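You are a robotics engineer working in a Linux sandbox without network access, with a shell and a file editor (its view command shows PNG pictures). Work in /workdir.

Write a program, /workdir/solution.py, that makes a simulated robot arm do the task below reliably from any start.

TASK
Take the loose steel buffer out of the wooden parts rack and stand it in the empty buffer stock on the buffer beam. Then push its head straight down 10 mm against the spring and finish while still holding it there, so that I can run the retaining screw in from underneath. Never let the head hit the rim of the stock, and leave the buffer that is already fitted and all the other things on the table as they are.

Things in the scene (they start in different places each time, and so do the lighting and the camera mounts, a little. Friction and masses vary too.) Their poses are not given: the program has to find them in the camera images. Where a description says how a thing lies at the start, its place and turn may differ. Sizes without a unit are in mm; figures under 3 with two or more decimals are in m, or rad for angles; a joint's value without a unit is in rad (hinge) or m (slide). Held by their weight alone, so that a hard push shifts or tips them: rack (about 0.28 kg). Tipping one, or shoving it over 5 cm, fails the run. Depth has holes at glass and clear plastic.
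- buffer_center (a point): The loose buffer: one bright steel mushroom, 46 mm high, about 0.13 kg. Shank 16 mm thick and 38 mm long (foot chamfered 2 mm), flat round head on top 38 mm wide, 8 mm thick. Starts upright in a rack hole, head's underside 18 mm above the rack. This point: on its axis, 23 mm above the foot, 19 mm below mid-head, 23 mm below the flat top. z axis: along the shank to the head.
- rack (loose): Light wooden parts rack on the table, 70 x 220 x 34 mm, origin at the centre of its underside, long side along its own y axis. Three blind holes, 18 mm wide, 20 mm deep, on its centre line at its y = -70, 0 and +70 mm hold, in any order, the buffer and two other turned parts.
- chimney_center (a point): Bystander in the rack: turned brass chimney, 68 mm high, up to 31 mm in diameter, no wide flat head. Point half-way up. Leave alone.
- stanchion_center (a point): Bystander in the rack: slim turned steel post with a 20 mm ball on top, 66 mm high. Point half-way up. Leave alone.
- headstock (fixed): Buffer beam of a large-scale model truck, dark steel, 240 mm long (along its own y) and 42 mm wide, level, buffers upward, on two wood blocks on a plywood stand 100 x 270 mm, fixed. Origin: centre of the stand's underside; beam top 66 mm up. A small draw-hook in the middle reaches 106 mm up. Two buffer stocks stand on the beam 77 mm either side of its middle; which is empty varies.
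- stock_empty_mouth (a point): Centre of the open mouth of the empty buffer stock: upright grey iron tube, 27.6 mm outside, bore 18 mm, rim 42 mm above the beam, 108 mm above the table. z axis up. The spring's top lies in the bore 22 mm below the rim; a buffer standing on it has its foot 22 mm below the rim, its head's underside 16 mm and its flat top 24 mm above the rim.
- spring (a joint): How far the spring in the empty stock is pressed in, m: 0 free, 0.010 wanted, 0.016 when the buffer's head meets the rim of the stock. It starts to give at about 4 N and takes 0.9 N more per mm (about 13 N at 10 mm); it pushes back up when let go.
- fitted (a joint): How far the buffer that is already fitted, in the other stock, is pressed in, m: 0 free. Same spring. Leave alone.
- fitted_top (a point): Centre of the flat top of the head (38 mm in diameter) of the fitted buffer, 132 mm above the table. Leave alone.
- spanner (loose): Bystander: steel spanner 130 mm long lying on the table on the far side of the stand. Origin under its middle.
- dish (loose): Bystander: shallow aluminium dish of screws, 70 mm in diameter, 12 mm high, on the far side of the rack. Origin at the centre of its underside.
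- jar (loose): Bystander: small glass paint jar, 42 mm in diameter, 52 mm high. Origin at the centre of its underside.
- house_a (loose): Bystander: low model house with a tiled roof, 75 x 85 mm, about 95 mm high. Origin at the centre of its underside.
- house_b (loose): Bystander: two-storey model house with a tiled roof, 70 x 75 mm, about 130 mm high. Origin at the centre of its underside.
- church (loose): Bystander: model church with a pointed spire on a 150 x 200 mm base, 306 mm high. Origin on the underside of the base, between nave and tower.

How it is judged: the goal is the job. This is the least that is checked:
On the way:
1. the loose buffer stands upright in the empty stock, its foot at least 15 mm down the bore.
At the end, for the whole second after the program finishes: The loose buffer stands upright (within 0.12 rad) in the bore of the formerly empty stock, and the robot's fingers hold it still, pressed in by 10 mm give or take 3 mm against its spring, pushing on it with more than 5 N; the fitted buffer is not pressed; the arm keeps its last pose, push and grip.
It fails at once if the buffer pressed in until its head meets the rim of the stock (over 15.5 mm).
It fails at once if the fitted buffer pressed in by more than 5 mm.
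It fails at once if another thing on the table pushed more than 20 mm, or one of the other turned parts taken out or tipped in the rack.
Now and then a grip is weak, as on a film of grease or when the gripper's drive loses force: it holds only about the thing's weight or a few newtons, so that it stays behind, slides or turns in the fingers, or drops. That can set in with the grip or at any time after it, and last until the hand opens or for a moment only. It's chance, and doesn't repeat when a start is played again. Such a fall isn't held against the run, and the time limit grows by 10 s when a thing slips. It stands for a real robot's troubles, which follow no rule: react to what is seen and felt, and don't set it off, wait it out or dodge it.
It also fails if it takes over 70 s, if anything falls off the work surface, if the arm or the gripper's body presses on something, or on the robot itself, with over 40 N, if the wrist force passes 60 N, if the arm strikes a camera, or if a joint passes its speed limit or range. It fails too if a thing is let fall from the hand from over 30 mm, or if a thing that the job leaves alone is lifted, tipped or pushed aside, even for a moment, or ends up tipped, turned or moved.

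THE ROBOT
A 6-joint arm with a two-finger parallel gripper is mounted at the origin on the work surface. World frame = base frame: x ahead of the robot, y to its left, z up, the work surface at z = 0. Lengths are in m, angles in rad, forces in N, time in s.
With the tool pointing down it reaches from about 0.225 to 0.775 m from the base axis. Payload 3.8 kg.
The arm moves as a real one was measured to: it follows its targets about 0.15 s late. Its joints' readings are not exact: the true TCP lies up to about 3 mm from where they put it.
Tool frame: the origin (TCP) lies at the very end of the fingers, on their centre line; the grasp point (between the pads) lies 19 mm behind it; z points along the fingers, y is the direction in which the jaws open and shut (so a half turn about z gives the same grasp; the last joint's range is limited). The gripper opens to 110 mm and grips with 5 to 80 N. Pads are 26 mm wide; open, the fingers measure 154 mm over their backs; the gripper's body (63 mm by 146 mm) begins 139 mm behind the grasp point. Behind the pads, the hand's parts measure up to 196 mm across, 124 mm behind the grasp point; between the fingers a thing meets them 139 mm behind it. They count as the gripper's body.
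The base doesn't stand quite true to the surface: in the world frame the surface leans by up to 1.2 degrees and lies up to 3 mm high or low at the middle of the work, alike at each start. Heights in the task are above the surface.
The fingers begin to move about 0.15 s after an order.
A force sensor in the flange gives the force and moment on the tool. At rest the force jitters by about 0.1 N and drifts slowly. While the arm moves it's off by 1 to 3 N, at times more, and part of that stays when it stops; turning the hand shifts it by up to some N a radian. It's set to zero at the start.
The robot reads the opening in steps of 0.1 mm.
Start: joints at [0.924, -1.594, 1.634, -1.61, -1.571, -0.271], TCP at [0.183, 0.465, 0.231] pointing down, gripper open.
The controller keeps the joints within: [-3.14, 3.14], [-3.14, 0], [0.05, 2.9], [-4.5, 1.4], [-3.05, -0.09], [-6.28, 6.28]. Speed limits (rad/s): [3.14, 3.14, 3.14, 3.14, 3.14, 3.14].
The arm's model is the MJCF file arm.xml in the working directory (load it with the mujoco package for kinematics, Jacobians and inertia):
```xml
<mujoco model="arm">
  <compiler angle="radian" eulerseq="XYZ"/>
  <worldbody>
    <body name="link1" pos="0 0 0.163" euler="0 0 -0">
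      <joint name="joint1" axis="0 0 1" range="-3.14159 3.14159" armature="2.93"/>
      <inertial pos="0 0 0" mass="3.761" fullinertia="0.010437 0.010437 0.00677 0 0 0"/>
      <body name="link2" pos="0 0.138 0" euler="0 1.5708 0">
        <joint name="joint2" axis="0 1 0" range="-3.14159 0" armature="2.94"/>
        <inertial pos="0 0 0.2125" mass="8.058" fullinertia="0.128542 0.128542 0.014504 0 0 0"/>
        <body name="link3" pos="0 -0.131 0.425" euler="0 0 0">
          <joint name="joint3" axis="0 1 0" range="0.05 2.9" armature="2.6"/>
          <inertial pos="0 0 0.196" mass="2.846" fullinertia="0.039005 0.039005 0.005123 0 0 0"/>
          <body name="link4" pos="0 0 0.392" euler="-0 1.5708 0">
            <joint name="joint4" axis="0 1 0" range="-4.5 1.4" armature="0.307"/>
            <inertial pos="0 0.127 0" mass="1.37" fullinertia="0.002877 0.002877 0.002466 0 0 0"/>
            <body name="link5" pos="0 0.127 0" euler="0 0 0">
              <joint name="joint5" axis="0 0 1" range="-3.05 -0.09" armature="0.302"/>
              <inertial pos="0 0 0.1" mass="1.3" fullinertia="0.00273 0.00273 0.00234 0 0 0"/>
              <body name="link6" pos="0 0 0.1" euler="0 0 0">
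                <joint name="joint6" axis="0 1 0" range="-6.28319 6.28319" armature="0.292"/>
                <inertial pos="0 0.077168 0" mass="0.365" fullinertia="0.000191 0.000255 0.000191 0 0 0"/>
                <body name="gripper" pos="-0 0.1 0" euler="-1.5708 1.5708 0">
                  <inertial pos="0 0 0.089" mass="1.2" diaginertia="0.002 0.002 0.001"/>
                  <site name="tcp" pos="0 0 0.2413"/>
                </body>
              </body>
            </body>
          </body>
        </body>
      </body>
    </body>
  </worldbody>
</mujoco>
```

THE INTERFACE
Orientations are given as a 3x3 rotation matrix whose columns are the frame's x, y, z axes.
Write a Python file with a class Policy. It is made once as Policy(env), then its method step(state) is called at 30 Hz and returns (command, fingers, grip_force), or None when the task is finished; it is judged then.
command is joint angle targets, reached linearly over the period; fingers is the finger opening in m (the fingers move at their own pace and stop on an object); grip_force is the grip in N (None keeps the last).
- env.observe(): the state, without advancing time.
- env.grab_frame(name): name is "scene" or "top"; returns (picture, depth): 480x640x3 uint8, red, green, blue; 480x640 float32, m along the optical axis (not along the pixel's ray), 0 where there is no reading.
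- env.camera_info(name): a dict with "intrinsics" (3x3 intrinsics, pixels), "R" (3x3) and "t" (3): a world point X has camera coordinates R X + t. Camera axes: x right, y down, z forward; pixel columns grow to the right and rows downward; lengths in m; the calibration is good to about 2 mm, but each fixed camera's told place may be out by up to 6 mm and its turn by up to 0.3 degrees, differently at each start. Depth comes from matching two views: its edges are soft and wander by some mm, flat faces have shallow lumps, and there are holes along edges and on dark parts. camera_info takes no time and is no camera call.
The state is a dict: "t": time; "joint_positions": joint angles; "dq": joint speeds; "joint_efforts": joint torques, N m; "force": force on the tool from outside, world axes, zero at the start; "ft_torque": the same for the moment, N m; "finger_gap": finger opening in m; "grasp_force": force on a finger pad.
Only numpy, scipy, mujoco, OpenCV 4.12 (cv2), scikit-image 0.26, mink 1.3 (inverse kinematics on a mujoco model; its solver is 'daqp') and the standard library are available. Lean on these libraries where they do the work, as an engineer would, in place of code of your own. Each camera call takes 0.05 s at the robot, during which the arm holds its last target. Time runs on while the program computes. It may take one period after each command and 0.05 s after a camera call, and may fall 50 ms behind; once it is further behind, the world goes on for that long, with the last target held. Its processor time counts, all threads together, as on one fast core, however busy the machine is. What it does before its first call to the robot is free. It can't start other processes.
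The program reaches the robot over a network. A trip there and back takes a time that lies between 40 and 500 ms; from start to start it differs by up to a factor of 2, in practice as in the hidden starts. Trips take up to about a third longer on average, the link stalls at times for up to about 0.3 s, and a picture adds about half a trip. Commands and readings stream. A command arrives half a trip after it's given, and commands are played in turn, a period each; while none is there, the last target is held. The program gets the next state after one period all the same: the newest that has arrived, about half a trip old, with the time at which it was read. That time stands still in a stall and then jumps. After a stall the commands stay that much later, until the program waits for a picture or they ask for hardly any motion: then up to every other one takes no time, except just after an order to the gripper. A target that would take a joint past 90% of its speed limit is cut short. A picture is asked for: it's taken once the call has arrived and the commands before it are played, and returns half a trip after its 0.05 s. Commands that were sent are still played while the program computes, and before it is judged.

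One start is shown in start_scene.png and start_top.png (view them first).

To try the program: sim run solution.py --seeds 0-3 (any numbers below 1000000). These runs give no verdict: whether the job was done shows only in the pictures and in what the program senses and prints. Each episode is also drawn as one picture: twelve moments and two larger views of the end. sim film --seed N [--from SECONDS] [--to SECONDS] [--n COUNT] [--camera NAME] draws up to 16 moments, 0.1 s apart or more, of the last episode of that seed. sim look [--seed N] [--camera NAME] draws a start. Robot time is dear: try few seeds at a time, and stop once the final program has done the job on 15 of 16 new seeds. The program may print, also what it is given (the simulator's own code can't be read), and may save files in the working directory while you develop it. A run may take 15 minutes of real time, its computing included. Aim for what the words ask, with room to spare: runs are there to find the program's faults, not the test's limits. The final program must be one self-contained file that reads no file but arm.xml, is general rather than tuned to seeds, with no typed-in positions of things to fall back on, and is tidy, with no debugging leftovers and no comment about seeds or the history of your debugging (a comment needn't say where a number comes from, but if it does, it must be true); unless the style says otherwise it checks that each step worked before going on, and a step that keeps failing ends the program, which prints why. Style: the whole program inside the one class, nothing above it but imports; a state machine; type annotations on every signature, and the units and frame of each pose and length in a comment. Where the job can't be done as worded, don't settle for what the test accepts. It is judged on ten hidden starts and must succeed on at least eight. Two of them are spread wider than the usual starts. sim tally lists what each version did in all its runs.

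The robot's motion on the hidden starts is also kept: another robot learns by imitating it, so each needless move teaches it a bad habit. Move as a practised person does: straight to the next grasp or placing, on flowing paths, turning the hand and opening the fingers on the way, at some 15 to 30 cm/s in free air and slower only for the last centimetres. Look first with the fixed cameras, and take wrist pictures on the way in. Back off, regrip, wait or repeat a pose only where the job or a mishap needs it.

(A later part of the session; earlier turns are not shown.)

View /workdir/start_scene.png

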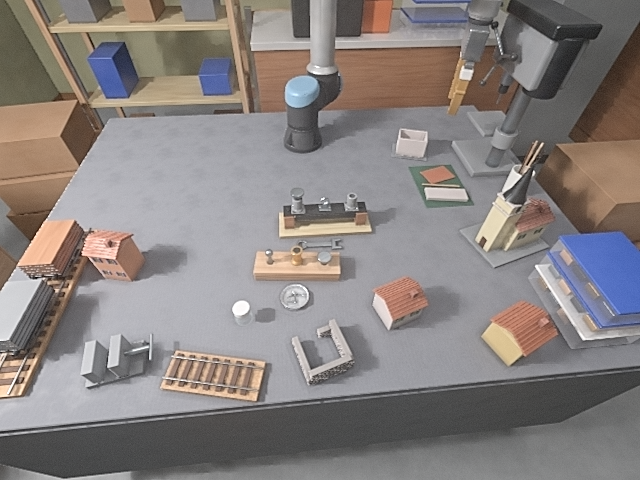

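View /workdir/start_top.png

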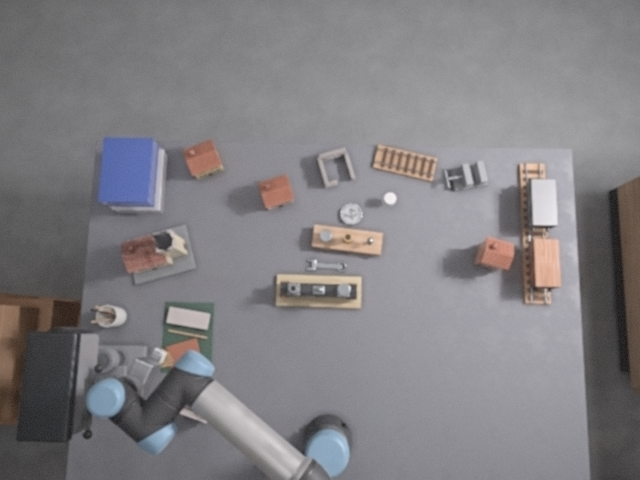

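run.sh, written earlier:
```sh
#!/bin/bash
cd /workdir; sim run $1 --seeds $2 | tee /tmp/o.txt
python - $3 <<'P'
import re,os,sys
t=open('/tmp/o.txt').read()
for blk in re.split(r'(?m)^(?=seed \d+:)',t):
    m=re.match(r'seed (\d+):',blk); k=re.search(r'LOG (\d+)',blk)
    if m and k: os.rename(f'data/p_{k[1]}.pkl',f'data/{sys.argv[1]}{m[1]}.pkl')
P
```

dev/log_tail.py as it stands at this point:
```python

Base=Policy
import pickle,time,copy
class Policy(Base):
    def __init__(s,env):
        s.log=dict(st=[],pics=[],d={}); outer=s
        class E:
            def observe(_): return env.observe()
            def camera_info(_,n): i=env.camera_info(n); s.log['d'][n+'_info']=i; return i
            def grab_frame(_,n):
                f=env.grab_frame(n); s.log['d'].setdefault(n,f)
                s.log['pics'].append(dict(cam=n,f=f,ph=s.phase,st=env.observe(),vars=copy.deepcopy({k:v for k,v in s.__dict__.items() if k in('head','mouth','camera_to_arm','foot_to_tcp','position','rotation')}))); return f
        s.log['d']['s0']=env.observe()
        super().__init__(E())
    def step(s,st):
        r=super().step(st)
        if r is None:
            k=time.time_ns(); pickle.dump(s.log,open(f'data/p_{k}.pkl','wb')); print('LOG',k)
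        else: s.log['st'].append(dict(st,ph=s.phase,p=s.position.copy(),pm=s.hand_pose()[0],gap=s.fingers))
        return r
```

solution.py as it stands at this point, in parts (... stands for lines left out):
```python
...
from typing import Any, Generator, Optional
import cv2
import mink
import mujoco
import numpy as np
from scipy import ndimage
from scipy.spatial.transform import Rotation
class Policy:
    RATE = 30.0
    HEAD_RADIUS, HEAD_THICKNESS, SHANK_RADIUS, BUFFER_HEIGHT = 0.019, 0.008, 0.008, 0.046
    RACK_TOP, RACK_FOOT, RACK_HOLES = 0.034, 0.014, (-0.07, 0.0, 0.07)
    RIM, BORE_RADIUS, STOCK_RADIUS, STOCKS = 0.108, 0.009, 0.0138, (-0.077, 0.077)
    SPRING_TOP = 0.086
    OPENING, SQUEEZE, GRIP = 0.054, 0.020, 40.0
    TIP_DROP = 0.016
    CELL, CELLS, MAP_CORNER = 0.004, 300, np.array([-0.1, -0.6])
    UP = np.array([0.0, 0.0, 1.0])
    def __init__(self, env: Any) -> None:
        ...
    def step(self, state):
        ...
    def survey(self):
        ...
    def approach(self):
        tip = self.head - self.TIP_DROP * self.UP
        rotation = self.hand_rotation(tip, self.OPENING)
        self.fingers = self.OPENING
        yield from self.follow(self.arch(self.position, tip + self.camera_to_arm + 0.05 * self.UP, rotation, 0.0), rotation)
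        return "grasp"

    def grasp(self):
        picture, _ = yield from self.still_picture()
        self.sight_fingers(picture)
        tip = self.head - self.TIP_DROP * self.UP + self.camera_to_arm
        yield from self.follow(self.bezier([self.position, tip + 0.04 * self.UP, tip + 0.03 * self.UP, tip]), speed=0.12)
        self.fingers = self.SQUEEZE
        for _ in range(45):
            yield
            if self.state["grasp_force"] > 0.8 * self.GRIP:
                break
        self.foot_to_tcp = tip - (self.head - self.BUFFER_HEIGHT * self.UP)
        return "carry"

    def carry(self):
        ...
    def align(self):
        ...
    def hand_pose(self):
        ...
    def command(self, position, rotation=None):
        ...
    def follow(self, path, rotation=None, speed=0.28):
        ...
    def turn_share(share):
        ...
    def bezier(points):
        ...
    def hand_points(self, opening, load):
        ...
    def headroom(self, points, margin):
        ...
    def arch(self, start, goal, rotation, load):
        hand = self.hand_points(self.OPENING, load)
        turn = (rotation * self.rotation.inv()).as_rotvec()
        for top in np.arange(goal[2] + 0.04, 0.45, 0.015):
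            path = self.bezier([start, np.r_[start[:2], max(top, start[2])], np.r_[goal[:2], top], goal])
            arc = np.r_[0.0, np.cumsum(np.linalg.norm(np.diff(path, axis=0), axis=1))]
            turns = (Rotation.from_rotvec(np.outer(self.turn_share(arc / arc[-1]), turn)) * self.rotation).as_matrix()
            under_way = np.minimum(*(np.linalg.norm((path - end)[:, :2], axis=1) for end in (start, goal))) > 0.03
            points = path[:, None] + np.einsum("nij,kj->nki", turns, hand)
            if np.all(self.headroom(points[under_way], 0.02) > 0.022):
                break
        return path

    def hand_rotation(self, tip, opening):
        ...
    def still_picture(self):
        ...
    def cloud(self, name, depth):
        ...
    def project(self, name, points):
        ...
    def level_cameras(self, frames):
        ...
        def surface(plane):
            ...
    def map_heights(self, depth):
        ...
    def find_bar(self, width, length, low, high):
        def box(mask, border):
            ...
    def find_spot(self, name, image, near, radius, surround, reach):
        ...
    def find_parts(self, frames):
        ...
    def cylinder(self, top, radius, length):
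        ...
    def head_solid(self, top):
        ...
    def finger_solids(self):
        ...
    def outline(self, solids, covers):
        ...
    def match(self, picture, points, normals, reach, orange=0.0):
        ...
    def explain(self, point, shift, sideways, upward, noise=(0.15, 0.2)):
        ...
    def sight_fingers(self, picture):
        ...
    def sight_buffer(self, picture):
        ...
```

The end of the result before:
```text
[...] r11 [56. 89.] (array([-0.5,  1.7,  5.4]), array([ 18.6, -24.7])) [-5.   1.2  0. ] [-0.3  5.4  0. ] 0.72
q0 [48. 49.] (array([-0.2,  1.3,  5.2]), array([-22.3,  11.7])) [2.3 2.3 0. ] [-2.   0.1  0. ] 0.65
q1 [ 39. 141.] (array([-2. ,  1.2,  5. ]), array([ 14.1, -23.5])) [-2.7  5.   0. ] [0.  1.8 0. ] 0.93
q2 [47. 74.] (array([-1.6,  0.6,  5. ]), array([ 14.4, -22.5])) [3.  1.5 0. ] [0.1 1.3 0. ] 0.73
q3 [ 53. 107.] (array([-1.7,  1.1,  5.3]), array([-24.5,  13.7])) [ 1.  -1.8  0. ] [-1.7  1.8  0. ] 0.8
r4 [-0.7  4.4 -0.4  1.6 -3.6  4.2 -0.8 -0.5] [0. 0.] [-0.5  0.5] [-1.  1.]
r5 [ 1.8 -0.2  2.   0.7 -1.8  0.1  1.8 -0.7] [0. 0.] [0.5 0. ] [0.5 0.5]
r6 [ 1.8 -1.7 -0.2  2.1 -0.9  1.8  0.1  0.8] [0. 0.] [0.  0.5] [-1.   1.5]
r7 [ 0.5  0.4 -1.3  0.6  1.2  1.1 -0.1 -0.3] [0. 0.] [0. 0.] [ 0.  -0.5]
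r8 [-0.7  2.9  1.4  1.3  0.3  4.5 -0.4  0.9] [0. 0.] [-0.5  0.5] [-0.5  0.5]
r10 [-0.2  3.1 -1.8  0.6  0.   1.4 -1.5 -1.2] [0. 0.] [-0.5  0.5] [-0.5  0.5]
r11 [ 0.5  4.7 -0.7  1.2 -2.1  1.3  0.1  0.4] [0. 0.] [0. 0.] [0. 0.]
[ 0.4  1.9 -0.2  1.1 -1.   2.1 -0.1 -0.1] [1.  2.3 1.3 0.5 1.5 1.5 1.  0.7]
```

```bash
cd /workdir; cp solution.py dev/old_solution.py; cat > solution.py <<'E'
from collections import Counter, deque
from typing import Any, Generator, Optional

import cv2
import mink
import mujoco
import numpy as np
from scipy.spatial.transform import Rotation


class Policy:
    """Stands the loose buffer in the empty stock and holds it pressed in by 10 mm.

    State machine: survey > approach > grasp > carry > align > insert > press > confirm.
    Mishaps lead to back_off (foot on the rim), regrip (slip on the spring) or search (buffer lost).
    Each state is a generator that yields once per control period and returns the next state's name.

    Units: m, rad, N, s; image positions in pixels (column, row).
    Unless a comment says otherwise, poses are in the table frame: the world frame levelled to the
    work surface, z = 0 on it. Things are located in it by the scene camera, the TCP by the joint
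    readings; `camera_to_arm` is the measured offset between the two.
    """

    State = Generator[None, None, str]
    RATE = 30.0  # Hz
    MAX_VISITS = 6  # entries into one state before the program gives up
    UP = np.array([0.0, 0.0, 1.0])

    # The buffer, m.
    HEAD_RADIUS, HEAD_THICKNESS, SHANK_RADIUS, LENGTH = 0.019, 0.008, 0.008, 0.046
    # Lying on its side: its axis's rise from foot to head (rad), and the height of the top's centre (m).
    LYING_RISE, LYING_TOP = 0.29, 0.0195
    # Rack and beam, m: heights above the table, and places along each one's long axis.
    RACKED_TOP, RACK_HOLES = 0.060, (-0.07, 0.0, 0.07)
    RIM, STOCKS = 0.108, (-0.077, 0.077)
    # The stock, m; SPRING_DEPTH is below the rim.
    BORE_RADIUS, STOCK_RADIUS, SPRING_DEPTH = 0.009, 0.0138, 0.022
    # The spring: N, N/m, and the wanted travel in m.
    PRELOAD, STIFFNESS, PRESS = 4.0, 900.0, 0.010

    # Finger openings, m: clear of the head and its neighbours; ordered when gripping; least on the head.
    OPENING, SQUEEZE, HELD_GAP = 0.054, 0.020, 0.027
    GRIP = 40.0  # N
    TIP_DROP = 0.016  # m, fingertips below the top of a standing buffer
    LOOK_BACK = 0.05  # m along the fingers, from the grasp to where they are sighted
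    HOVER = 0.026  # m, foot above the rim where the held buffer is sighted
    SENSOR_BACK = 0.3413  # m along the fingers, from the TCP to the point the moment is taken about
    # Height map: cell size (m), cells per side, and the x, y of cell (0, 0) (m).
    CELL, CELLS, MAP_CORNER = 0.004, 300, np.array([-0.1, -0.6])

    def __init__(self, env: Any) -> None:
        cv2.setNumThreads(1)
        model = mujoco.MjModel.from_xml_path("arm.xml")
        self.commanded, self.scratch = mink.Configuration(model), mink.Configuration(model)
        self.ik_task = mink.FrameTask("tcp", "site", 1.0, 1.0)
        self.ik_limits = [mink.ConfigurationLimit(model)]
        self.env = env
        self.state = env.observe()
        self.commanded.update(self.state["joint_positions"])
        self.fingers = self.state["finger_gap"]  # m, ordered opening

        self.table = mink.SE3.identity()  # table frame in the world frame
        self.cameras = {}  # name: intrinsics, table-to-camera rotation, centre (m)
        self.heights = np.zeros((self.CELLS, self.CELLS), np.float32)  # m above the table
        self.first_depth = np.zeros((480, 640), np.float32)  # m, scene camera, before anything moved
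        self.position, self.rotation = self.hand_pose()  # commanded TCP pose
        self.camera_to_arm = np.zeros(3)  # m
        self.mouth = np.zeros(3)  # m, centre of the empty stock's mouth
        self.top, self.axis = np.zeros(3), self.UP  # loose buffer: centre of its top (m), foot-to-head direction
        self.tip, self.grasp_rotation = np.zeros(3), self.rotation  # planned TCP pose of the grasp
        self.held_foot, self.held_axis = np.zeros(3), -self.UP  # held buffer's foot (m) and axis, tool frame
        self.aim = np.zeros(3)  # m, TCP position that puts the foot in the mouth, level with the rim
        self.doubt = np.zeros(3)  # m, spread of the aim along the line of sight, across it and in height
        self.misses = []  # m, aims of the present grip that ended on the rim
        self.rim_push = np.zeros(3)  # N, side force at the last miss
        self.zero = np.zeros(6)  # N and N m, world axes: wrench with the buffer hanging free
        self.spring_touch = 0.0  # m, TCP height at which the spring took load

        self.visits = Counter()
        self.trouble = ""
        self.phase = "survey"
        self.running = self.survey()

    def step(self, state: dict) -> Optional[tuple[np.ndarray, float, float]]:
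        """Advances the state machine; returns joint targets (rad), opening (m) and grip (N)."""
        self.state = state
        while self.phase != "done":
            try:
                next(self.running)
                return self.commanded.q.copy(), self.fingers, self.GRIP
            except StopIteration as ended:
                self.phase = ended.value
            self.visits[self.phase] += 1
            if self.visits[self.phase] > self.MAX_VISITS:
                self.phase = self.give_up(f"'{self.phase}' keeps failing ({self.trouble})")
            if self.phase != "done":
                self.running = getattr(self, self.phase)()
        return None

    def mishap(self, trouble: str, remedy: str) -> str:
        self.trouble = trouble
        print(f"{self.state['t']:.1f} s: {trouble}; next: {remedy}")
        return remedy

    def give_up(self, reason: str) -> str:
        print(f"Stopped at {self.state['t']:.1f} s, job not done: {reason}")
        return "done"

    # ------------------------------------------------------------------ states

    def survey(self) -> State:
        """Finds the table, the empty stock and the loose buffer with both fixed cameras."""
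        frames = {name: self.env.grab_frame(name) for name in ("scene", "top")}
        self.first_depth = frames["scene"][1]
        self.level_cameras(frames)
        self.map_heights(frames["top"][1])
        self.position, self.rotation = self.hand_pose()
        missing = self.find_parts(frames["scene"][0], frames["top"][0])
        if missing:
            yield
            return self.mishap(f"cannot see {missing}", "survey")
        return "approach"

    def approach(self) -> State:
        """Flies to just short of the grasp, turning the hand and setting the fingers on the way."""
        if not self.plan_grasp():
            return self.give_up("no room for the hand at the buffer")
        self.fingers = self.OPENING
        goal = self.tip + self.camera_to_arm + self.grasp_rotation.apply([0.0, 0.0, -self.LOOK_BACK])
        yield from self.follow(self.arch(self.position, goal, self.grasp_rotation, False), self.grasp_rotation)
        return "grasp"

    def grasp(self) -> State:
        """Sights the fingers to cancel the camera's offset, then takes the buffer by its head."""
        picture, _ = yield from self.still_picture()
        if not self.sight_fingers(picture):
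            return self.mishap("cannot see the fingers", "grasp")
        tip, back = self.tip + self.camera_to_arm, self.rotation.apply(-self.UP)
        yield from self.follow(self.bezier(self.position, tip + 0.04 * back, tip + 0.03 * back, tip), speed=0.12)
        while not (yield from self.close_fingers()):
            self.visits["grasp"] += 1
            if not self.holding() or self.visits["grasp"] > self.MAX_VISITS:
                return self.mishap("no firm grip on the buffer", "search")
            yield from self.open_fingers()
        self.held_foot = self.rotation.inv().apply(self.top - self.LENGTH * self.axis - self.tip)
        self.held_axis = self.rotation.inv().apply(self.axis)
        self.doubt = np.array([0.0011, 0.003, 0.0008] if self.axis[2] > 0.9 else [0.004, 0.004, 0.003])
        self.misses = []
        if np.linalg.norm(self.top - self.standing_top()) < 0.01:
            self.aim = self.position + self.SPRING_DEPTH * self.UP
            return "press"
        return "carry"

    def carry(self) -> State:
        """Draws the buffer straight out and swings it, upright, to above the empty stock."""
        rotation = self.placing_rotation()
        if rotation is None:
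            return self.give_up("no room for the hand at the stock")
        self.aim = self.mouth + self.camera_to_arm - rotation.apply(self.held_foot)
        out = self.position + 0.022 * self.UP
        path = np.vstack([self.position, self.arch(out, self.aim + self.HOVER * self.UP, rotation, True)])
        yield from self.follow(path, rotation, loaded=True)
        return "align" if self.holding() else self.mishap("the buffer slipped out of the fingers", "search")

    def align(self) -> State:
        """Corrects the aim from one picture that shows the held buffer above the mouth."""
        picture, _ = yield from self.still_picture()
        if not self.holding():
            return self.mishap("the buffer slipped out of the fingers", "search")
        if not self.sight_buffer(picture):
            self.mishap("cannot make out the held buffer", "insert by feel")
            self.doubt = np.maximum(self.doubt, 0.005)
        along, across = self.sight_axes(self.mouth)[:2]
        nudges = [0.0035 * (i * along + j * across) for i in (0, -1, 1, -2, 2) for j in (0, -1, 1)]
        nudges.sort(key=lambda nudge: np.hypot(nudge @ along, 1.4 * nudge @ across) - 1e-5 * nudge @ self.rim_push)
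        self.aim = next(self.aim + nudge for nudge in nudges
                        if all(np.linalg.norm((self.aim + nudge - miss)[:2]) > 0.002 for miss in self.misses))
        return "insert"

    def insert(self) -> State:
        """Lowers the foot into the mouth, slowly across the rim's level and yielding sideways."""
        margin = 2 * self.doubt[2]  # m above the rim at which the foot may already touch
        near = self.aim + (margin + 0.002) * self.UP
        above = near + 0.6 * (self.position[2] - near[2]) * self.UP
        yield from self.follow(self.bezier(self.position, above, above, near), speed=0.07)
        free, pushes, loaded_heights = deque([self.wrench()], 7), deque([0.0], 4), []
        while self.holding():
            height = self.hand_pose()[0][2] - self.aim[2]  # m, foot above the rim
            if height > margin and self.wrench()[2] - np.median(free, axis=0)[2] < 2.0:
                free.append(self.wrench())
            self.zero = np.median(free, axis=0)
            side, push = self.felt()
            pushes.append(push)
            if height < -0.003 - margin / 2 and np.mean(pushes) < 2.0:
                return "press"
            if push > 3.0:
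                loaded_heights.append(height)
            stuck = len(loaded_heights) > 24 and loaded_heights[-18] - height < 0.0003
            if stuck or height < -0.009 - margin:
                self.rim_push = side
                if stuck:
                    self.aim[2] += loaded_heights[0]
                return self.mishap("the foot stands on the rim", "back_off")
            lead = self.aim[2] + height - self.position[2]  # m, command ahead of the arm
            self.sink(0.008 * np.clip((6.5 - push) / 5.0, 0.0, 1.0) * (lead < 0.0035 or height > margin), side)
            yield
        return self.mishap("the buffer slipped out of the fingers", "search")

    def press(self) -> State:
        """Sinks until the spring takes load, then on by the wanted travel, watching for slip."""
        goal = self.aim[2] - self.SPRING_DEPTH - 0.008 - 2 * self.doubt[2]  # m, lowest TCP height before touch
        touched, speed, pushes, waited = False, 0.006, deque([0.0], 3), 0
        while waited < 30 and not (touched and self.position[2] < goal + 1e-5):
            if not self.holding():
                return self.mishap("the buffer slipped out of the fingers", "search")
            height = self.hand_pose()[0][2]
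            side, push = self.felt()
            pushes.append(push)
            if not touched and push > 0.8 * self.PRELOAD and height < self.aim[2] - 0.008:
                touched, self.spring_touch = True, height
                goal = height - self.PRESS - 0.0004  # the arm gives way a little under the load
            if touched and self.travel_by_force(np.mean(pushes)) < self.spring_touch - height - 0.004:
                return self.mishap("the fingers slide on the head", "regrip")
            if self.travel_by_force(np.mean(pushes)) > self.PRESS + 0.002:
                break
            left = self.position[2] - max(goal, height - 0.007)  # m the command may still sink
            speed = np.clip(min(speed + 0.002, 0.003 + 5.0 * left, left * self.RATE), 0.0, 0.015)
            waited = waited + 1 if speed < 1e-4 else 0
            self.sink(speed, side)
            yield
        return "confirm" if touched else self.mishap("the spring is not felt", "regrip")

    def confirm(self) -> State:
        """At rest, checks the spring's travel both by force and by distance, and trims it if needed."""
        yield from self.wait(0.4)
        pushes = []
        for _ in range(8):
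            pushes.append(self.felt()[1])
            yield
        by_force = self.travel_by_force(np.mean(pushes))
        by_distance = self.spring_touch - self.hand_pose()[0][2]
        if abs(by_force - by_distance) > 0.003 or np.ptp(pushes) > 2.5 or not self.gripping():
            return self.mishap("the grip is not sound under the load", "regrip")
        shortfall = self.PRESS - (by_force + by_distance) / 2
        if abs(shortfall) > 0.0012:
            yield from self.shift(-shortfall * self.UP, 0.01)
            return self.mishap(f"{1000 * shortfall:.1f} mm short of the wanted travel", "confirm")
        print(f"Holding the buffer with {np.mean(pushes):.1f} N: pressed in {1000 * by_distance:.1f} mm by distance, "
              f"{1000 * by_force:.1f} mm by force.")
        return "done"

    def back_off(self) -> State:
        """Lifts off the rim for another look, now that the touch has told the foot's height."""
        self.misses.append(self.aim.copy())
        self.doubt = np.array([0.004, 0.004, 0.0006])
        yield from self.shift(self.aim + self.HOVER * self.UP - self.position, 0.08)
        return "align"

    def regrip(self) -> State:
        """Unloads the spring so that the buffer cannot jump, lets it stand, and grips its head anew."""
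        yield from self.wait(0.3)
        travel = self.travel_by_force(self.felt()[1])
        if travel > 0.001:
            yield from self.shift(travel * self.UP, 0.02)
        yield from self.open_fingers()
        self.held_foot = self.rotation.inv().apply(-(self.LENGTH - self.TIP_DROP) * self.UP) \
            if self.held_axis[2] < -0.99 else self.held_foot
        self.aim[2] = (self.mouth + self.camera_to_arm - self.rotation.apply(self.held_foot))[2]
        yield from self.shift((self.aim[2] - self.SPRING_DEPTH - self.position[2]) * self.UP, 0.05)
        if (yield from self.close_fingers()):
            return "press"
        return self.mishap("no firm grip on the buffer", "regrip" if self.holding() else "search")

    def search(self) -> State:
        """Looks for the lost buffer: in the stock, where it was taken from, or lying somewhere."""
        self.fingers = self.OPENING
        if self.hand_pose()[0][2] < 0.17:
            yield from self.shift((0.19 - self.position[2]) * self.UP, 0.2)
        picture, depth = yield from self.still_picture()
        places = [self.standing_top()] + ([self.top] if self.axis[2] > 0.9 else [])
        for top in places:
            if self.head_stands_at(depth, top):
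                self.top, self.axis = self.refine_head(picture, top), self.UP
                return "approach"
        spot = self.new_lump(depth)
        for _ in range(20):
            yield from self.wait(0.3)
            picture, depth = self.env.grab_frame("scene")
            last, spot = spot, self.new_lump(depth)
            if spot is None or (last is not None and np.linalg.norm(spot - last) < 0.0015):
                break
        if spot is None or not self.find_lying(picture, spot):
            return self.mishap("cannot see the buffer standing in a hole or lying on its side", "search")
        return "approach"

    # ------------------------------------------------------------------ hand and touch

    def hand_pose(self) -> tuple[np.ndarray, Rotation]:
        """TCP position (m) and rotation from the joint readings."""
        self.scratch.update(self.state["joint_positions"])
        pose = self.table.inverse() @ self.scratch.get_transform_frame_to_world("tcp", "site")
        return pose.translation().copy(), Rotation.from_matrix(pose.rotation().as_matrix())

    def holding(self) -> bool:
        return self.state["finger_gap"] > self.HELD_GAP

    def gripping(self) -> bool:
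        return self.holding() and self.state["grasp_force"] > 0.8 * self.GRIP

    def close_fingers(self) -> Generator[None, None, bool]:
        self.fingers = self.SQUEEZE
        for _ in range(int(1.3 * self.RATE)):
            yield
            if self.gripping():
                return True
        return False

    def open_fingers(self) -> Generator[None, None, None]:
        self.fingers = self.OPENING
        for _ in range(int(1.3 * self.RATE)):
            yield
            if self.state["finger_gap"] > 2 * self.HEAD_RADIUS + 0.005:
                return

    def wrench(self) -> np.ndarray:
        """Force (N) and moment (N m) on the tool, world axes."""
        return np.r_[self.state["force"], self.state["ft_torque"]]

    def felt(self) -> tuple[np.ndarray, float]:
        """Side force and upward force on the buffer (N); the moment gives the side force with far less noise."""
        _, _, push, moment_x, moment_y, _ = self.wrench() - self.zero
        x, y, z = self.rotation.apply(self.held_foot + self.SENSOR_BACK * self.UP)  # m, sensor to foot
        return np.array([moment_y + x * push, y * push - moment_x, 0.0]) / z, push

    def travel_by_force(self, push: float) -> float:
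        """Spring travel (m) at an upward force (N)."""
        return (push - self.PRELOAD) / self.STIFFNESS

    def standing_top(self) -> np.ndarray:
        """Centre of the buffer's top (m) when it stands on the free spring."""
        return self.mouth + (self.LENGTH - self.SPRING_DEPTH) * self.UP

    # ------------------------------------------------------------------ motion

    def solve(self, arm: mink.Configuration, position: np.ndarray, rotation: Rotation) -> float:
        """Steps `arm` to a nearby TCP pose (m); returns the pose error left (m and rad together)."""
        pose = mink.SE3.from_rotation_and_translation(mink.SO3.from_matrix(rotation.as_matrix()), position)
        self.ik_task.set_target(self.table @ pose)
        for _ in range(3):
            arm.integrate_inplace(mink.solve_ik(arm, [self.ik_task], 1.0, "daqp", 1e-6, limits=self.ik_limits), 1.0)
        return float(np.linalg.norm(self.ik_task.compute_error(arm)))

    def command(self, position: np.ndarray, rotation: Rotation) -> None:
        """Sets this period's TCP target (m)."""
        self.position, self.rotation = position, rotation
        self.solve(self.commanded, position, rotation)

    def sink(self, speed: float, side: np.ndarray) -> None:
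        """One period downward at `speed` (m/s), giving way to the side force (N)."""
        drift = np.clip(0.0004 * (side - np.clip(side, -0.15, 0.15)), -0.004, 0.004)  # m/s
        self.command(self.position + (drift - speed * self.UP) / self.RATE, self.rotation)

    def wait(self, seconds: float) -> Generator[None, None, None]:
        for _ in range(round(seconds * self.RATE)):
            yield

    def shift(self, offset: np.ndarray, speed: float) -> Generator[None, None, None]:
        """Moves straight by `offset` (m) at `speed` (m/s)."""
        yield from self.follow(np.array([self.position, self.position + offset]), speed=speed)

    def follow(self, path: np.ndarray, rotation: Optional[Rotation] = None, speed: float = 0.28,
               loaded: bool = False) -> Generator[None, None, None]:
        """Runs along TCP points (m) at `speed` (m/s) with a soft start and stop, turning to `rotation`.

        A `loaded` move brakes early when the buffer leaves the fingers.
        """
        arc, start = self.arc_lengths(path), self.rotation
        rotation = start if rotation is None else rotation
        cruise = max(arc[-1] / speed, (rotation * start.inv()).magnitude() / 0.9, 0.15)  # s
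        pace = np.convolve(np.ones(int(np.ceil(cruise * self.RATE))), np.hanning(int(8 + 50 * arc[-1] / cruise)))
        share, brake = 0.0, 1.0
        for advance in pace[1:-1] / pace.sum():
            if loaded and not self.holding():
                brake -= 0.12
                if brake < 0.0:
                    return
            share += brake * advance
            point = np.array([np.interp(share * arc[-1], arc, coordinate) for coordinate in path.T])
            self.command(point, self.turned(start, rotation, np.array([share]))[0])
            yield

    @staticmethod
    def arc_lengths(path: np.ndarray) -> np.ndarray:
        """Distance (m) along the path at each of its points."""
        return np.r_[0.0, np.cumsum(np.linalg.norm(np.diff(path, axis=0), axis=1))]

    @staticmethod
    def turned(start: Rotation, end: Rotation, shares: np.ndarray) -> Rotation:
        """Hand rotations at shares (0 to 1) of a path; the turn leaves out the path's two ends."""
        u = np.clip((shares - 0.05) / 0.87, 0.0, 1.0)
        return Rotation.from_rotvec(np.outer(u * u * (3 - 2 * u), (end * start.inv()).as_rotvec())) * start

    @staticmethod
    def bezier(a: np.ndarray, b: np.ndarray, c: np.ndarray, d: np.ndarray) -> np.ndarray:
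        """Points (m) of the cubic curve from a to d."""
        u = np.linspace(0.0, 1.0, 120)[:, None]
        return (1 - u) ** 3 * a + 3 * u * (1 - u) ** 2 * b + 3 * u * u * (1 - u) * c + u ** 3 * d

    # ------------------------------------------------------------------ planning

    def hand_points(self) -> np.ndarray:
        """Outer points of the opened fingers, the gripper's body and the wrist (m, tool frame)."""
        fingers = [(x, side * (self.OPENING / 2 + y), -z) for x in (-0.013, 0.013) for side in (-1, 1)
                   for y, z in ((0.003, 0.0), (0.013, 0.02), (0.022, 0.04), (0.031, 0.06), (0.043, 0.08))]
        body = [(x, y, -z) for x in (-0.032, 0.032) for y in np.linspace(-0.074, 0.074, 7) for z in (0.143, 0.2)]
        wrist = [(x, y, -z) for x in (-0.05, 0.05) for y in (-0.05, 0.05) for z in (0.27, 0.31, 0.35, 0.39)]
        return np.array(fingers + body + wrist)

    def headroom(self, points: np.ndarray, margin: float) -> np.ndarray:
        """Height (m) of each point over whatever stands within `margin` (m) of it."""
        size = 2 * round(margin / self.CELL) + 1
        heights = cv2.dilate(self.heights, cv2.getStructuringElement(cv2.MORPH_ELLIPSE, (size, size)))
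        cells = np.clip(np.round((points[..., :2] - self.MAP_CORNER) / self.CELL).astype(int), 0, self.CELLS - 1)
        return points[..., 2] - heights[cells[..., 0], cells[..., 1]]

    def arch(self, start: np.ndarray, goal: np.ndarray, rotation: Rotation, loaded: bool) -> np.ndarray:
        """The lowest curve of TCP points (m) that clears everything and comes down on `goal`."""
        hand = np.vstack([self.hand_points(), self.held_foot]) if loaded else self.hand_points()
        for height in np.arange(goal[2] + 0.04, 0.45, 0.015):
            path = self.bezier(start, np.r_[start[:2], max(height, start[2])], np.r_[goal[:2], height], goal)
            arc = self.arc_lengths(path)
            turns = self.turned(self.rotation, rotation, arc / arc[-1]).as_matrix()
            points = path[:, None] + np.einsum("nij,kj->nki", turns, hand)
            under_way = np.minimum(*(np.linalg.norm((path - end)[:, :2], axis=1) for end in (start, goal))) > 0.03
            if np.all(self.headroom(points[under_way], 0.02) > 0.022):
                break
        return path

    def reachable(self, position: np.ndarray, rotation: Rotation) -> bool:
        """Whether the arm gets to a TCP pose (m) without stretching out or straightening its wrist."""
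        self.scratch.update(self.commanded.q)
        shares = np.linspace(0.1, 1.0, 10)
        for share, turn in zip(shares, self.turned(self.rotation, rotation, shares)):
            error = self.solve(self.scratch, self.position + share * (position - self.position), turn)
            if error > 0.002 or not 0.3 < self.scratch.q[2] < 2.7 or not -2.6 < self.scratch.q[4] < -0.55:
                return False
        return True

    def first_usable(self, poses: list[tuple[np.ndarray, Rotation]]) -> Optional[tuple[np.ndarray, Rotation]]:
        """The first TCP pose (m) that can be reached and leaves the hand room, roomy ones before tight ones."""
        upper = self.hand_points()[self.hand_points()[:, 2] < -0.05]
        points = np.array([position + rotation.apply(upper) for position, rotation in poses])
        for margin in (0.024, 0.012, 0.004):
            for pose, room in zip(poses, self.headroom(points, margin).min(axis=1)):
                if room > 0.005 and self.reachable(*pose):
                    return pose
        return None

    def nearer_half_turn(self, rotation: Rotation, position: np.ndarray) -> Rotation:
        """Of the two rotations that give the same grasp at `position` (m), the one that turns the wrist less."""
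        swing = np.arctan2(position[1], position[0]) - np.arctan2(self.position[1], self.position[0])
        carried = Rotation.from_euler("z", swing) * self.rotation
        return min(rotation, rotation * Rotation.from_euler("z", np.pi), key=lambda r: (r * carried.inv()).magnitude())

    def facing_rotations(self, position: np.ndarray) -> list[Rotation]:
        """Downward hand rotations at `position` (m), first those whose jaws the scene camera sees between."""
        along = self.sight_axes(position)[0]
        return [Rotation.from_euler("xz", [np.pi, np.arctan2(along[1], along[0]) + offset])
                for offset in sorted(np.radians(np.arange(-60, 61, 10)), key=abs)]

    def plan_grasp(self) -> bool:
        """Chooses the TCP pose for taking the head across its diameter."""
        if self.axis[2] > 0.9:
            tip = self.top - self.TIP_DROP * self.UP
            poses = [(tip, rotation) for rotation in self.facing_rotations(tip)]
        else:
            # A lying buffer is taken with the hand leaning to its head, which shares out the turn to upright.
            middle, poses = self.top - self.HEAD_THICKNESS / 2 * self.axis, []
            for lean in np.radians([35, 45, 25, 15]):
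                rotation = Rotation.from_euler("yz", [np.pi + lean, np.arctan2(self.axis[1], self.axis[0])])
                depth = (0.0135 - 0.013 * np.sin(lean)) / np.cos(lean)  # m; keeps the pads' corners off the table
                poses.append((middle + rotation.apply(depth * self.UP), rotation))
        pose = self.first_usable([(tip, self.nearer_half_turn(rotation, tip)) for tip, rotation in poses])
        if pose is not None:
            self.tip, self.grasp_rotation = pose
        return pose is not None

    def placing_rotation(self) -> Optional[Rotation]:
        """The hand rotation that holds the buffer upright in the stock, or None if there is no room."""
        lean = Rotation.align_vectors([-self.UP], [self.held_axis])[0]
        foot = self.mouth - (self.SPRING_DEPTH + self.PRESS) * self.UP
        rotations = []
        for facing in self.facing_rotations(foot):
            facing = self.nearer_half_turn(facing, foot)
            rotations += [facing * lean, facing * Rotation.from_euler("z", np.pi) * lean]
        if lean.magnitude() < 0.1:
            rotations = rotations[::2]
        pose = self.first_usable([(foot - rotation.apply(self.held_foot), rotation) for rotation in rotations])
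        return None if pose is None else pose[1]

    # ------------------------------------------------------------------ camera geometry

    def still_picture(self) -> Generator[None, None, tuple[np.ndarray, np.ndarray]]:
        """Scene picture and depth (m), taken once the arm has caught up with its target."""
        yield from self.wait(0.17)
        frame = self.env.grab_frame("scene")
        self.state = self.env.observe()
        return frame

    def cloud(self, name: str, depth: np.ndarray) -> np.ndarray:
        """Points (m) of the pixels that have a depth."""
        intrinsics, axes, centre = self.cameras[name]
        rows, columns = np.nonzero(depth)
        rays = np.c_[columns, rows, np.ones(len(rows))] @ (axes.T @ np.linalg.inv(intrinsics)).T
        return centre + rays * depth[rows, columns, None]

    def project(self, name: str, points: np.ndarray) -> np.ndarray:
        """Pixels of points (m)."""
        intrinsics, axes, centre = self.cameras[name]
        seen = (points - centre) @ (intrinsics @ axes).T
        return seen[..., :2] / seen[..., 2:]

    def sight_axes(self, point: np.ndarray) -> np.ndarray:
        """Rows: the level directions along and across the scene camera's line of sight to a point (m), and up."""
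        x, y, _ = point - self.cameras["scene"][2]
        return Rotation.from_euler("z", np.arctan2(y, x)).as_matrix().T

    def explain(self, point: np.ndarray, shift: np.ndarray, spread: np.ndarray, noise: tuple[float, float]) -> np.ndarray:
        """The likeliest offset (m) of a point that appears `shift` pixels off in the scene picture.

        `spread` (m, in the order of sight_axes) is the doubt about the point, `noise` (pixels) that about the shift.
        """
        steps = self.sight_axes(point) * spread[:, None]
        moves = self.project("scene", point + steps) - self.project("scene", point)
        return steps.T @ moves @ np.linalg.solve(moves.T @ moves + np.diag(noise) ** 2, shift)

    def level_cameras(self, frames: dict[str, tuple[np.ndarray, np.ndarray]]) -> None:
        """Fits the work surface in each depth image, and sets up the table frame and the cameras in it."""
        middle = np.array([0.5, 0.0, 0.0])  # m, world frame: middle of the arm's reach

        def surface(plane: np.ndarray) -> mink.SE3:
            """World pose of a plane given as x slope, y slope and height (m) at `middle`."""
            lean = mink.SO3.exp(np.array([plane[1], -plane[0], 0.0]))
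            return mink.SE3.from_rotation_and_translation(lean, middle + plane[2] * self.UP - lean @ middle)

        planes = {}
        for name, (_, depth) in frames.items():
            info = self.env.camera_info(name)
            self.cameras[name] = (info["intrinsics"], info["R"], -info["R"].T @ info["t"])
            points = self.cloud(name, depth)[::4] - middle
            points = points[np.all(np.abs(points) < (0.35, 0.5, 0.03), axis=1)]
            terms, flat = np.c_[points[:, :2], np.ones(len(points))], np.ones(len(points), bool)
            for _ in range(8):
                planes[name] = np.linalg.lstsq(terms[flat], points[flat, 2], rcond=None)[0]
                misfit = np.abs(points[:, 2] - terms @ planes[name])
                flat = misfit < 3.7 * np.median(misfit)
        # The cameras' heights are less sure than the surface's, so the measured height counts only in part.
        self.table = surface(np.mean(list(planes.values()), axis=0) * (1.0, 1.0, 0.35))
        for name, (intrinsics, axes, centre) in self.cameras.items():
            own = surface(planes[name])
            centre = np.r_[(self.table.inverse() @ centre)[:2], (own.inverse() @ centre)[2]]
            self.cameras[name] = (intrinsics, axes @ own.rotation().as_matrix(), centre)

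    def map_heights(self, depth: np.ndarray) -> None:
        """Builds the height map from the top camera's depth (m), leaving the arm out."""
        intrinsics, _, centre = self.cameras["top"]
        self.scratch.update(self.state["joint_positions"])
        joints = np.vstack([self.scratch.data.xpos, self.scratch.data.site_xpos])  # m, world frame
        depth = depth.copy()
        for point in np.linspace(joints[:-1], joints[1:], 8).reshape(-1, 3):
            radius = 0.11 * intrinsics[0, 0] / (centre[2] - point[2])
            cv2.circle(depth, tuple(self.project("top", point).astype(int)), int(radius), 0.0, -1)
        points = self.cloud("top", depth)
        cells = np.round((points[:, :2] - self.MAP_CORNER) / self.CELL).astype(int)
        inside = np.all((cells >= 0) & (cells < self.CELLS), axis=1)
        index = cells[inside] @ (self.CELLS, 1)
        total, count = (cv2.GaussianBlur(np.bincount(index, weights, self.CELLS ** 2).reshape(self.CELLS, -1), (0, 0), 0.8)
                        for weights in (points[inside, 2], np.ones(len(index))))
        self.heights = (total / np.maximum(count, 1e-6)).astype(np.float32)

    # ------------------------------------------------------------------ finding things

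    def find_parts(self, scene: np.ndarray, overhead: np.ndarray) -> str:
        """Locates the empty stock's mouth and the racked buffer; returns the name of what is not found, if any."""
        fit, beam, along = self.find_bar(0.042, 0.24, 0.045, 0.145)
        stocks = beam + np.outer(self.STOCKS, along) + self.RIM * self.UP
        room = self.headroom(stocks, 0.012)
        if fit < 0.5 or np.ptp(room) < 0.012:
            return "a beam with one empty stock"
        dark = [-cv2.cvtColor(picture, cv2.COLOR_RGB2GRAY).astype(np.float32) for picture in (overhead, scene)]
        _, mouth = self.find_spot("top", dark[0], stocks[room.argmax()], 0.008, self.STOCK_RADIUS, 0.02)
        contrast, self.mouth = self.find_spot("scene", dark[1], mouth, self.BORE_RADIUS, self.STOCK_RADIUS, 0.025)
        if contrast < 8.0:
            return "the bore of the empty stock"
        self.camera_to_arm = (mouth - self.mouth) / 2  # for a start, the truth is taken to lie between the cameras

        fit, rack, along = self.find_bar(0.07, 0.22, 0.02, 0.085)
        colour = overhead.astype(np.float32)
        steely = (colour[..., 2] - colour[..., 0]) / (colour.sum(axis=-1) + 1.0)
        spots = [self.find_spot("top", steely, rack + y * along + self.RACKED_TOP * self.UP, self.HEAD_RADIUS, 0.025, 0.018)
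                 for y in self.RACK_HOLES]
        contrast, top = max(spots, key=lambda spot: spot[0])
        if fit < 0.5 or contrast < 0.025:
            return "the rack with the loose buffer"
        self.top = self.refine_head(scene, top + self.mouth - mouth)
        return ""

    def find_bar(self, width: float, length: float, low: float, high: float) -> tuple[float, np.ndarray, np.ndarray]:
        """The free-standing width x length patch of the height map whose heights lie between low and high (all m).

        Returns its fit (0 to 1), its centre on the table (m) and the direction of its long side.
        """
        def box(mask: np.ndarray, border: float) -> np.ndarray:
            size = (int((length + border) / self.CELL) | 1, int((width + border) / self.CELL) | 1)
            return cv2.boxFilter(mask.astype(np.float32), -1, size, normalize=False)

        def count(inner: np.ndarray, outer: np.ndarray) -> np.ndarray:
            return box(inner, 0.0) * (box(outer, 0.036) - box(outer, 0.008))

        perfect = count(np.ones((1, 1)), np.ones((1, 1))).item()
        best = (0.0, np.zeros(3), np.zeros(3))
        for degrees in range(-90, 90, 3):
            turn = cv2.getRotationMatrix2D((self.CELLS / 2, self.CELLS / 2), degrees, 1.0)
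            heights = cv2.warpAffine(self.heights, turn, self.heights.shape, flags=cv2.INTER_LINEAR | cv2.WARP_INVERSE_MAP)
            _, fit, _, cell = cv2.minMaxLoc(count((heights > low) & (heights < high), heights <= low) / perfect)
            if fit > best[0]:
                centre = self.MAP_CORNER + self.CELL * (turn @ (*cell, 1.0))[::-1]
                best = (fit, np.r_[centre, 0.0], np.array([turn[1, 0], turn[0, 0], 0.0]))
        return best

    def find_spot(self, name: str, image: np.ndarray, near: np.ndarray, radius: float, surround: float,
                  reach: float) -> tuple[float, np.ndarray]:
        """The level disc within `reach` of `near` that stands out on all sides from the ring up to `surround` (all m).

        Returns its contrast and its centre (m).
        """
        step = 0.0005  # m per pixel of the rectified view
        n, m = round((reach + surround) / step), round(surround / step)
        grid = np.moveaxis(np.mgrid[-n:n + 1, -n:n + 1, 0:1], 0, -1)[:, :, 0] * step
        view = cv2.remap(image, self.project(name, near + grid).astype(np.float32), None, cv2.INTER_CUBIC)
        x, y = np.mgrid[-m:m + 1, -m:m + 1] * step
        disc = np.hypot(x, y) < radius
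        ring = ~disc & (np.hypot(x, y) < surround)
        sectors = [ring & (x * np.cos(a) + y * np.sin(a) > 0.8 * np.hypot(x, y)) for a in np.arange(6) * np.pi / 3]
        contrasts = np.array([cv2.filter2D(view, -1, disc / disc.sum() - sector / sector.sum()) for sector in sectors])
        contrast = contrasts.mean(axis=0) - 1.4 * contrasts.std(axis=0)
        best = np.unravel_index(np.where(np.linalg.norm(grid, axis=-1) < reach, contrast, -np.inf).argmax(), contrast.shape)
        return float(contrast[best]), near + grid[best]

    def refine_head(self, picture: np.ndarray, top: np.ndarray) -> np.ndarray:
        """Centre of a standing buffer's top (m), from its head's outline in the scene picture."""
        head, shank = self.buffer_solids(top, self.UP)
        shift, score = self.match(picture, *self.outline([head], [shank]), 2.5, -0.5)
        return top + self.explain(top, shift, np.array([0.002, 0.003, 0.0]), (0.15, 0.4)) * (score > 0.45)

    def sight_fingers(self, picture: np.ndarray) -> bool:
        """Corrects `camera_to_arm` by where the fingers appear in the scene picture."""
        position, rotation = self.hand_pose()
        roots = [position - self.camera_to_arm + rotation.apply(
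            [(x, side * y, -z) for x in (-0.013, 0.013) for y in (0.0, 0.04 + self.OPENING / 2) for z in (0.074, 0.082)])
            for side in (-1, 1)]
        shift, score = self.match(picture, *self.outline(self.finger_solids(), roots), 5.5, 1.0)
        if score > 0.7:
            self.camera_to_arm = self.camera_to_arm - self.explain(position, shift, np.array([0.003, 0.004, 0.002]), (0.15, 0.6))
        return score > 0.7

    def sight_buffer(self, picture: np.ndarray) -> bool:
        """Corrects the aim by where the held buffer appears in the scene picture."""
        foot = self.mouth + self.hand_pose()[0] - self.aim
        covers = self.finger_solids() + [self.cylinder(self.mouth, self.UP, self.STOCK_RADIUS, 0.03)]
        outline = self.outline(self.buffer_solids(foot + self.LENGTH * self.UP, self.UP), covers)
        shift, score = self.match(picture, *outline, 6.0, 0.0)
        if score < 0.4:
            return False
        if abs(shift[1]) > 1.3 and not self.misses:  # more than the cameras account for: it has slid in the fingers
            self.doubt[2] = max(self.doubt[2], 0.004)
        self.aim = self.aim - self.explain(foot, shift, self.doubt, (0.15, 0.2))
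        self.doubt[2] = min(self.doubt[2], 0.0025)
        return True

    def head_stands_at(self, depth: np.ndarray, top: np.ndarray) -> bool:
        """Whether the scene depth (m) shows a level head's top at `top` (m)."""
        face = self.cylinder(top, self.UP, 0.011, 0.0)
        _, axes, centre = self.cameras["scene"]
        columns, rows = np.round(self.project("scene", face)).astype(int).T
        return np.mean(np.abs(depth[rows, columns] - (face - centre) @ axes[2]) < 0.012) > 0.7

    def new_lump(self, depth: np.ndarray) -> Optional[np.ndarray]:
        """Middle (m) of the largest low thing in the scene depth (m) that was not there at the start."""
        nearer = (depth > 0) & (self.first_depth - depth > 0.012)
        points = self.cloud("scene", depth * nearer)
        nearer[nearer] = (points[:, 2] < 0.085) & (np.abs(np.linalg.norm(points[:, :2], axis=1) - 0.5) < 0.3)
        count, labels, stats, _ = cv2.connectedComponentsWithStats(
            cv2.morphologyEx(nearer.astype(np.uint8), cv2.MORPH_OPEN, np.ones((3, 3), np.uint8)))
        if count < 2 or stats[1:, cv2.CC_STAT_AREA].max() < 25:
            return None
        return self.cloud("scene", depth * (labels == 1 + stats[1:, cv2.CC_STAT_AREA].argmax())).mean(axis=0)

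    def find_lying(self, picture: np.ndarray, spot: np.ndarray) -> bool:
        """Fits a buffer lying on its side near `spot` (m) to the scene picture."""
        return False

    # ------------------------------------------------------------------ outlines in the scene picture

    @staticmethod
    def cylinder(top: np.ndarray, axis: np.ndarray, radius: float, length: float) -> np.ndarray:
        """Points (m) on both rims of a cylinder that reaches from `top` back along `axis`."""
        angles = np.linspace(0.0, 2 * np.pi, 32, endpoint=False)
        across = np.linalg.svd(axis[None])[2][1:]
        circle = top + radius * np.c_[np.cos(angles), np.sin(angles)] @ across
        return np.vstack([circle, circle - length * axis])

    def buffer_solids(self, top: np.ndarray, axis: np.ndarray) -> list[np.ndarray]:
        """Corner points (m) of the buffer's head and of its shank, edges broken by 2 mm."""
        edge, under = 0.002, top - self.HEAD_THICKNESS * axis
        head = [self.cylinder(top, axis, self.HEAD_RADIUS - edge, self.HEAD_THICKNESS),
                self.cylinder(top - edge * axis, axis, self.HEAD_RADIUS, self.HEAD_THICKNESS - 2 * edge)]
        shank = [self.cylinder(under, axis, self.SHANK_RADIUS - edge, self.LENGTH - self.HEAD_THICKNESS),
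                 self.cylinder(under, axis, self.SHANK_RADIUS, self.LENGTH - self.HEAD_THICKNESS - edge)]
        return [np.vstack(head), np.vstack(shank)]

    def finger_solids(self) -> list[np.ndarray]:
        """Corner points (m) of the two wedge-shaped fingers, where the scene camera should see them."""
        position, rotation = self.hand_pose()
        sections = ((0.0, 0.008, 0.003), (0.02, 0.0125, 0.0125), (0.078, 0.0125, 0.0375))  # m: behind the tip, half width, thickness
        corners = np.array([(x * half, self.state["finger_gap"] / 2 + y, -z)
                            for z, half, thickness in sections for x in (-1, 1) for y in (0.0, thickness)])
        return [position - self.camera_to_arm + rotation.apply(corners * (1, side, 1)) for side in (-1, 1)]

    def outline(self, solids: list[np.ndarray], covers: list[np.ndarray]) -> tuple[np.ndarray, np.ndarray]:
        """Pixels and outward normals along the silhouette of convex solids (m), clear of one another and of `covers`."""
        hulls = [cv2.convexHull(self.project("scene", solid).astype(np.float32)) for solid in solids + covers]
        points, normals = [], []
        for hull in hulls[:len(solids)]:
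            corners = np.vstack([hull[:, 0], hull[0]])
            arc = self.arc_lengths(corners)
            for distance in np.arange(0.0, arc[-1], 0.7):
                i = np.searchsorted(arc, distance, "right") - 1
                along = (corners[i + 1] - corners[i]) / (arc[i + 1] - arc[i])
                point = corners[i] + along * (distance - arc[i])
                if all(cv2.pointPolygonTest(other, point.tolist(), True) < -0.7 for other in hulls if other is not hull):
                    points.append(point)
                    normals.append((along[1], -along[0]))
        return np.array(points), np.array(normals, np.float32)

    @staticmethod
    def match(picture: np.ndarray, points: np.ndarray, normals: np.ndarray, reach: float,
              orange: float) -> tuple[np.ndarray, float]:
        """The shift (pixels, up to `reach`) that lays an outline best on the picture's edges, and its score.

        `orange` weighs the colour edge: positive for a thing more orange than its background, negative for less.
        """
        if len(points) < 10:
            return np.zeros(2), 0.0
        zoom = 6
        corner = np.floor(points.min(axis=0) - reach - 3)
        size = ((np.ptp(points, axis=0) + 2 * reach + 8) * zoom).astype(int)
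        crop = cv2.warpAffine(picture.astype(np.float32), np.c_[np.eye(2) / zoom, corner], tuple(size),
                              flags=cv2.INTER_CUBIC | cv2.WARP_INVERSE_MAP)
        crop = cv2.GaussianBlur(crop, (0, 0), 0.3 * zoom)
        light = np.gradient(cv2.cvtColor(crop, cv2.COLOR_RGB2GRAY), 1 / zoom)
        tint = np.gradient(crop[..., 0] - crop[..., 2], 1 / zoom)
        n = int(reach * zoom)
        score = np.zeros((2 * n + 1, 2 * n + 1), np.float32)
        for (u, v), (normal_u, normal_v) in zip(np.round((points - corner) * zoom).astype(int), normals):
            window = np.s_[v - n:v + n + 1, u - n:u + n + 1]
            score += np.tanh(np.abs(light[1][window] * normal_u + light[0][window] * normal_v) / 35.0)
            score -= orange * np.tanh((tint[1][window] * normal_u + tint[0][window] * normal_v) / 12.0)
        _, best, _, cell = cv2.minMaxLoc(score)
        return (np.array(cell) - n) / zoom, best / len(points)
E
cat > dev/log_tail.py <<'E'

Base=Policy
import pickle,time,copy
np.set_printoptions(precision=2,suppress=True,linewidth=200)
class Logged(Base):
    def __init__(s,env):
        s.log=dict(st=[],pics=[],d={},m=[]); s.real=env
        class E:
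            def observe(_): return env.observe()
            def camera_info(_,n): i=env.camera_info(n); s.log['d'][n+'_info']=i; return i
            def grab_frame(_,n):
                f=env.grab_frame(n); s.log['d'].setdefault(n,f)
                s.log['pics'].append(dict(cam=n,f=f,ph=s.phase,st=env.observe(),vars=copy.deepcopy({k:v for k,v in s.__dict__.items() if k in('top','axis','mouth','camera_to_arm','aim','doubt','held_foot','held_axis','position','rotation')}))); return f
        s.log['d']['s0']=env.observe()
        super().__init__(E())
    def match(s,picture,points,normals,reach,orange):
        r=Base.match(picture,points,normals,reach,orange)
        if s.phase!='search': print('  match',s.phase,r[0],round(r[1],2)); s.log['m'].append((picture,points,*r))
        return r
    def step(s,st):
        ph=s.phase; r=super().step(st)
        if s.phase=='press' and ph=='insert': s.aim0=s.aim.copy()
        if r is None:
            if hasattr(s,'aim0'): print('  end-aim',(s.position-s.aim0)*1e3,'touch',round((s.spring_touch-s.aim0[2])*1e3,1),'side',s.felt()[0],'t',round(st['t'],1))
            s.log['end']={n:s.real.grab_frame(n) for n in('scene','top')}
            k=time.time_ns(); pickle.dump(s.log,open(f'data/p_{k}.pkl','wb')); print('LOG',k)
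        else: s.log['st'].append(dict(st,ph=s.phase,p=s.position.copy(),pm=s.hand_pose()[0],gap=s.fingers,q=r[0],felt=s.felt()))
        return r
Policy=Logged
E
cat solution.py dev/log_tail.py > dev/logged.py; dev/run.sh dev/logged.py 0-1 t | grep -v -e LOG -e drawn
```

```text
seed 0: ran (14.02 s, 0.33 s of it while the program computed)
  peaks (forces smoothed over 0.04 s; joint_speed as a share of its limit): {'wrist_N': 12.56, 'joint_speed': 0.35}
  printed:
      match survey [ 0.17 -0.83] 0.66
      match grasp [ 1.   -1.33] 1.24
      match align [-0.5   0.33] 0.67
    Holding the buffer with 13.0 N: pressed in 9.6 mm by distance, 10.0 mm by force.
      end-aim [ -1.44   0.82 -33.79] touch -23.4 side [-3.18  0.34 -0.  ] t 12.2
seed 1: ran (14.89 s, 0.47 s of it while the program computed)
  peaks (forces smoothed over 0.04 s; joint_speed as a share of its limit): {'wrist_N': 10.88, 'joint_speed': 0.37}
  printed:
      match survey [1.   0.17] 0.93
      match grasp [ 1.83 -2.  ] 1.53
      match align [ 0.33 -0.67] 0.93
    Holding the buffer with 12.5 N: pressed in 9.2 mm by distance, 9.5 mm by force.
      end-aim [  1.04   0.45 -29.62] touch -19.2 side [-0.34  1.54 -0.  ] t 13.1
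2 run
```

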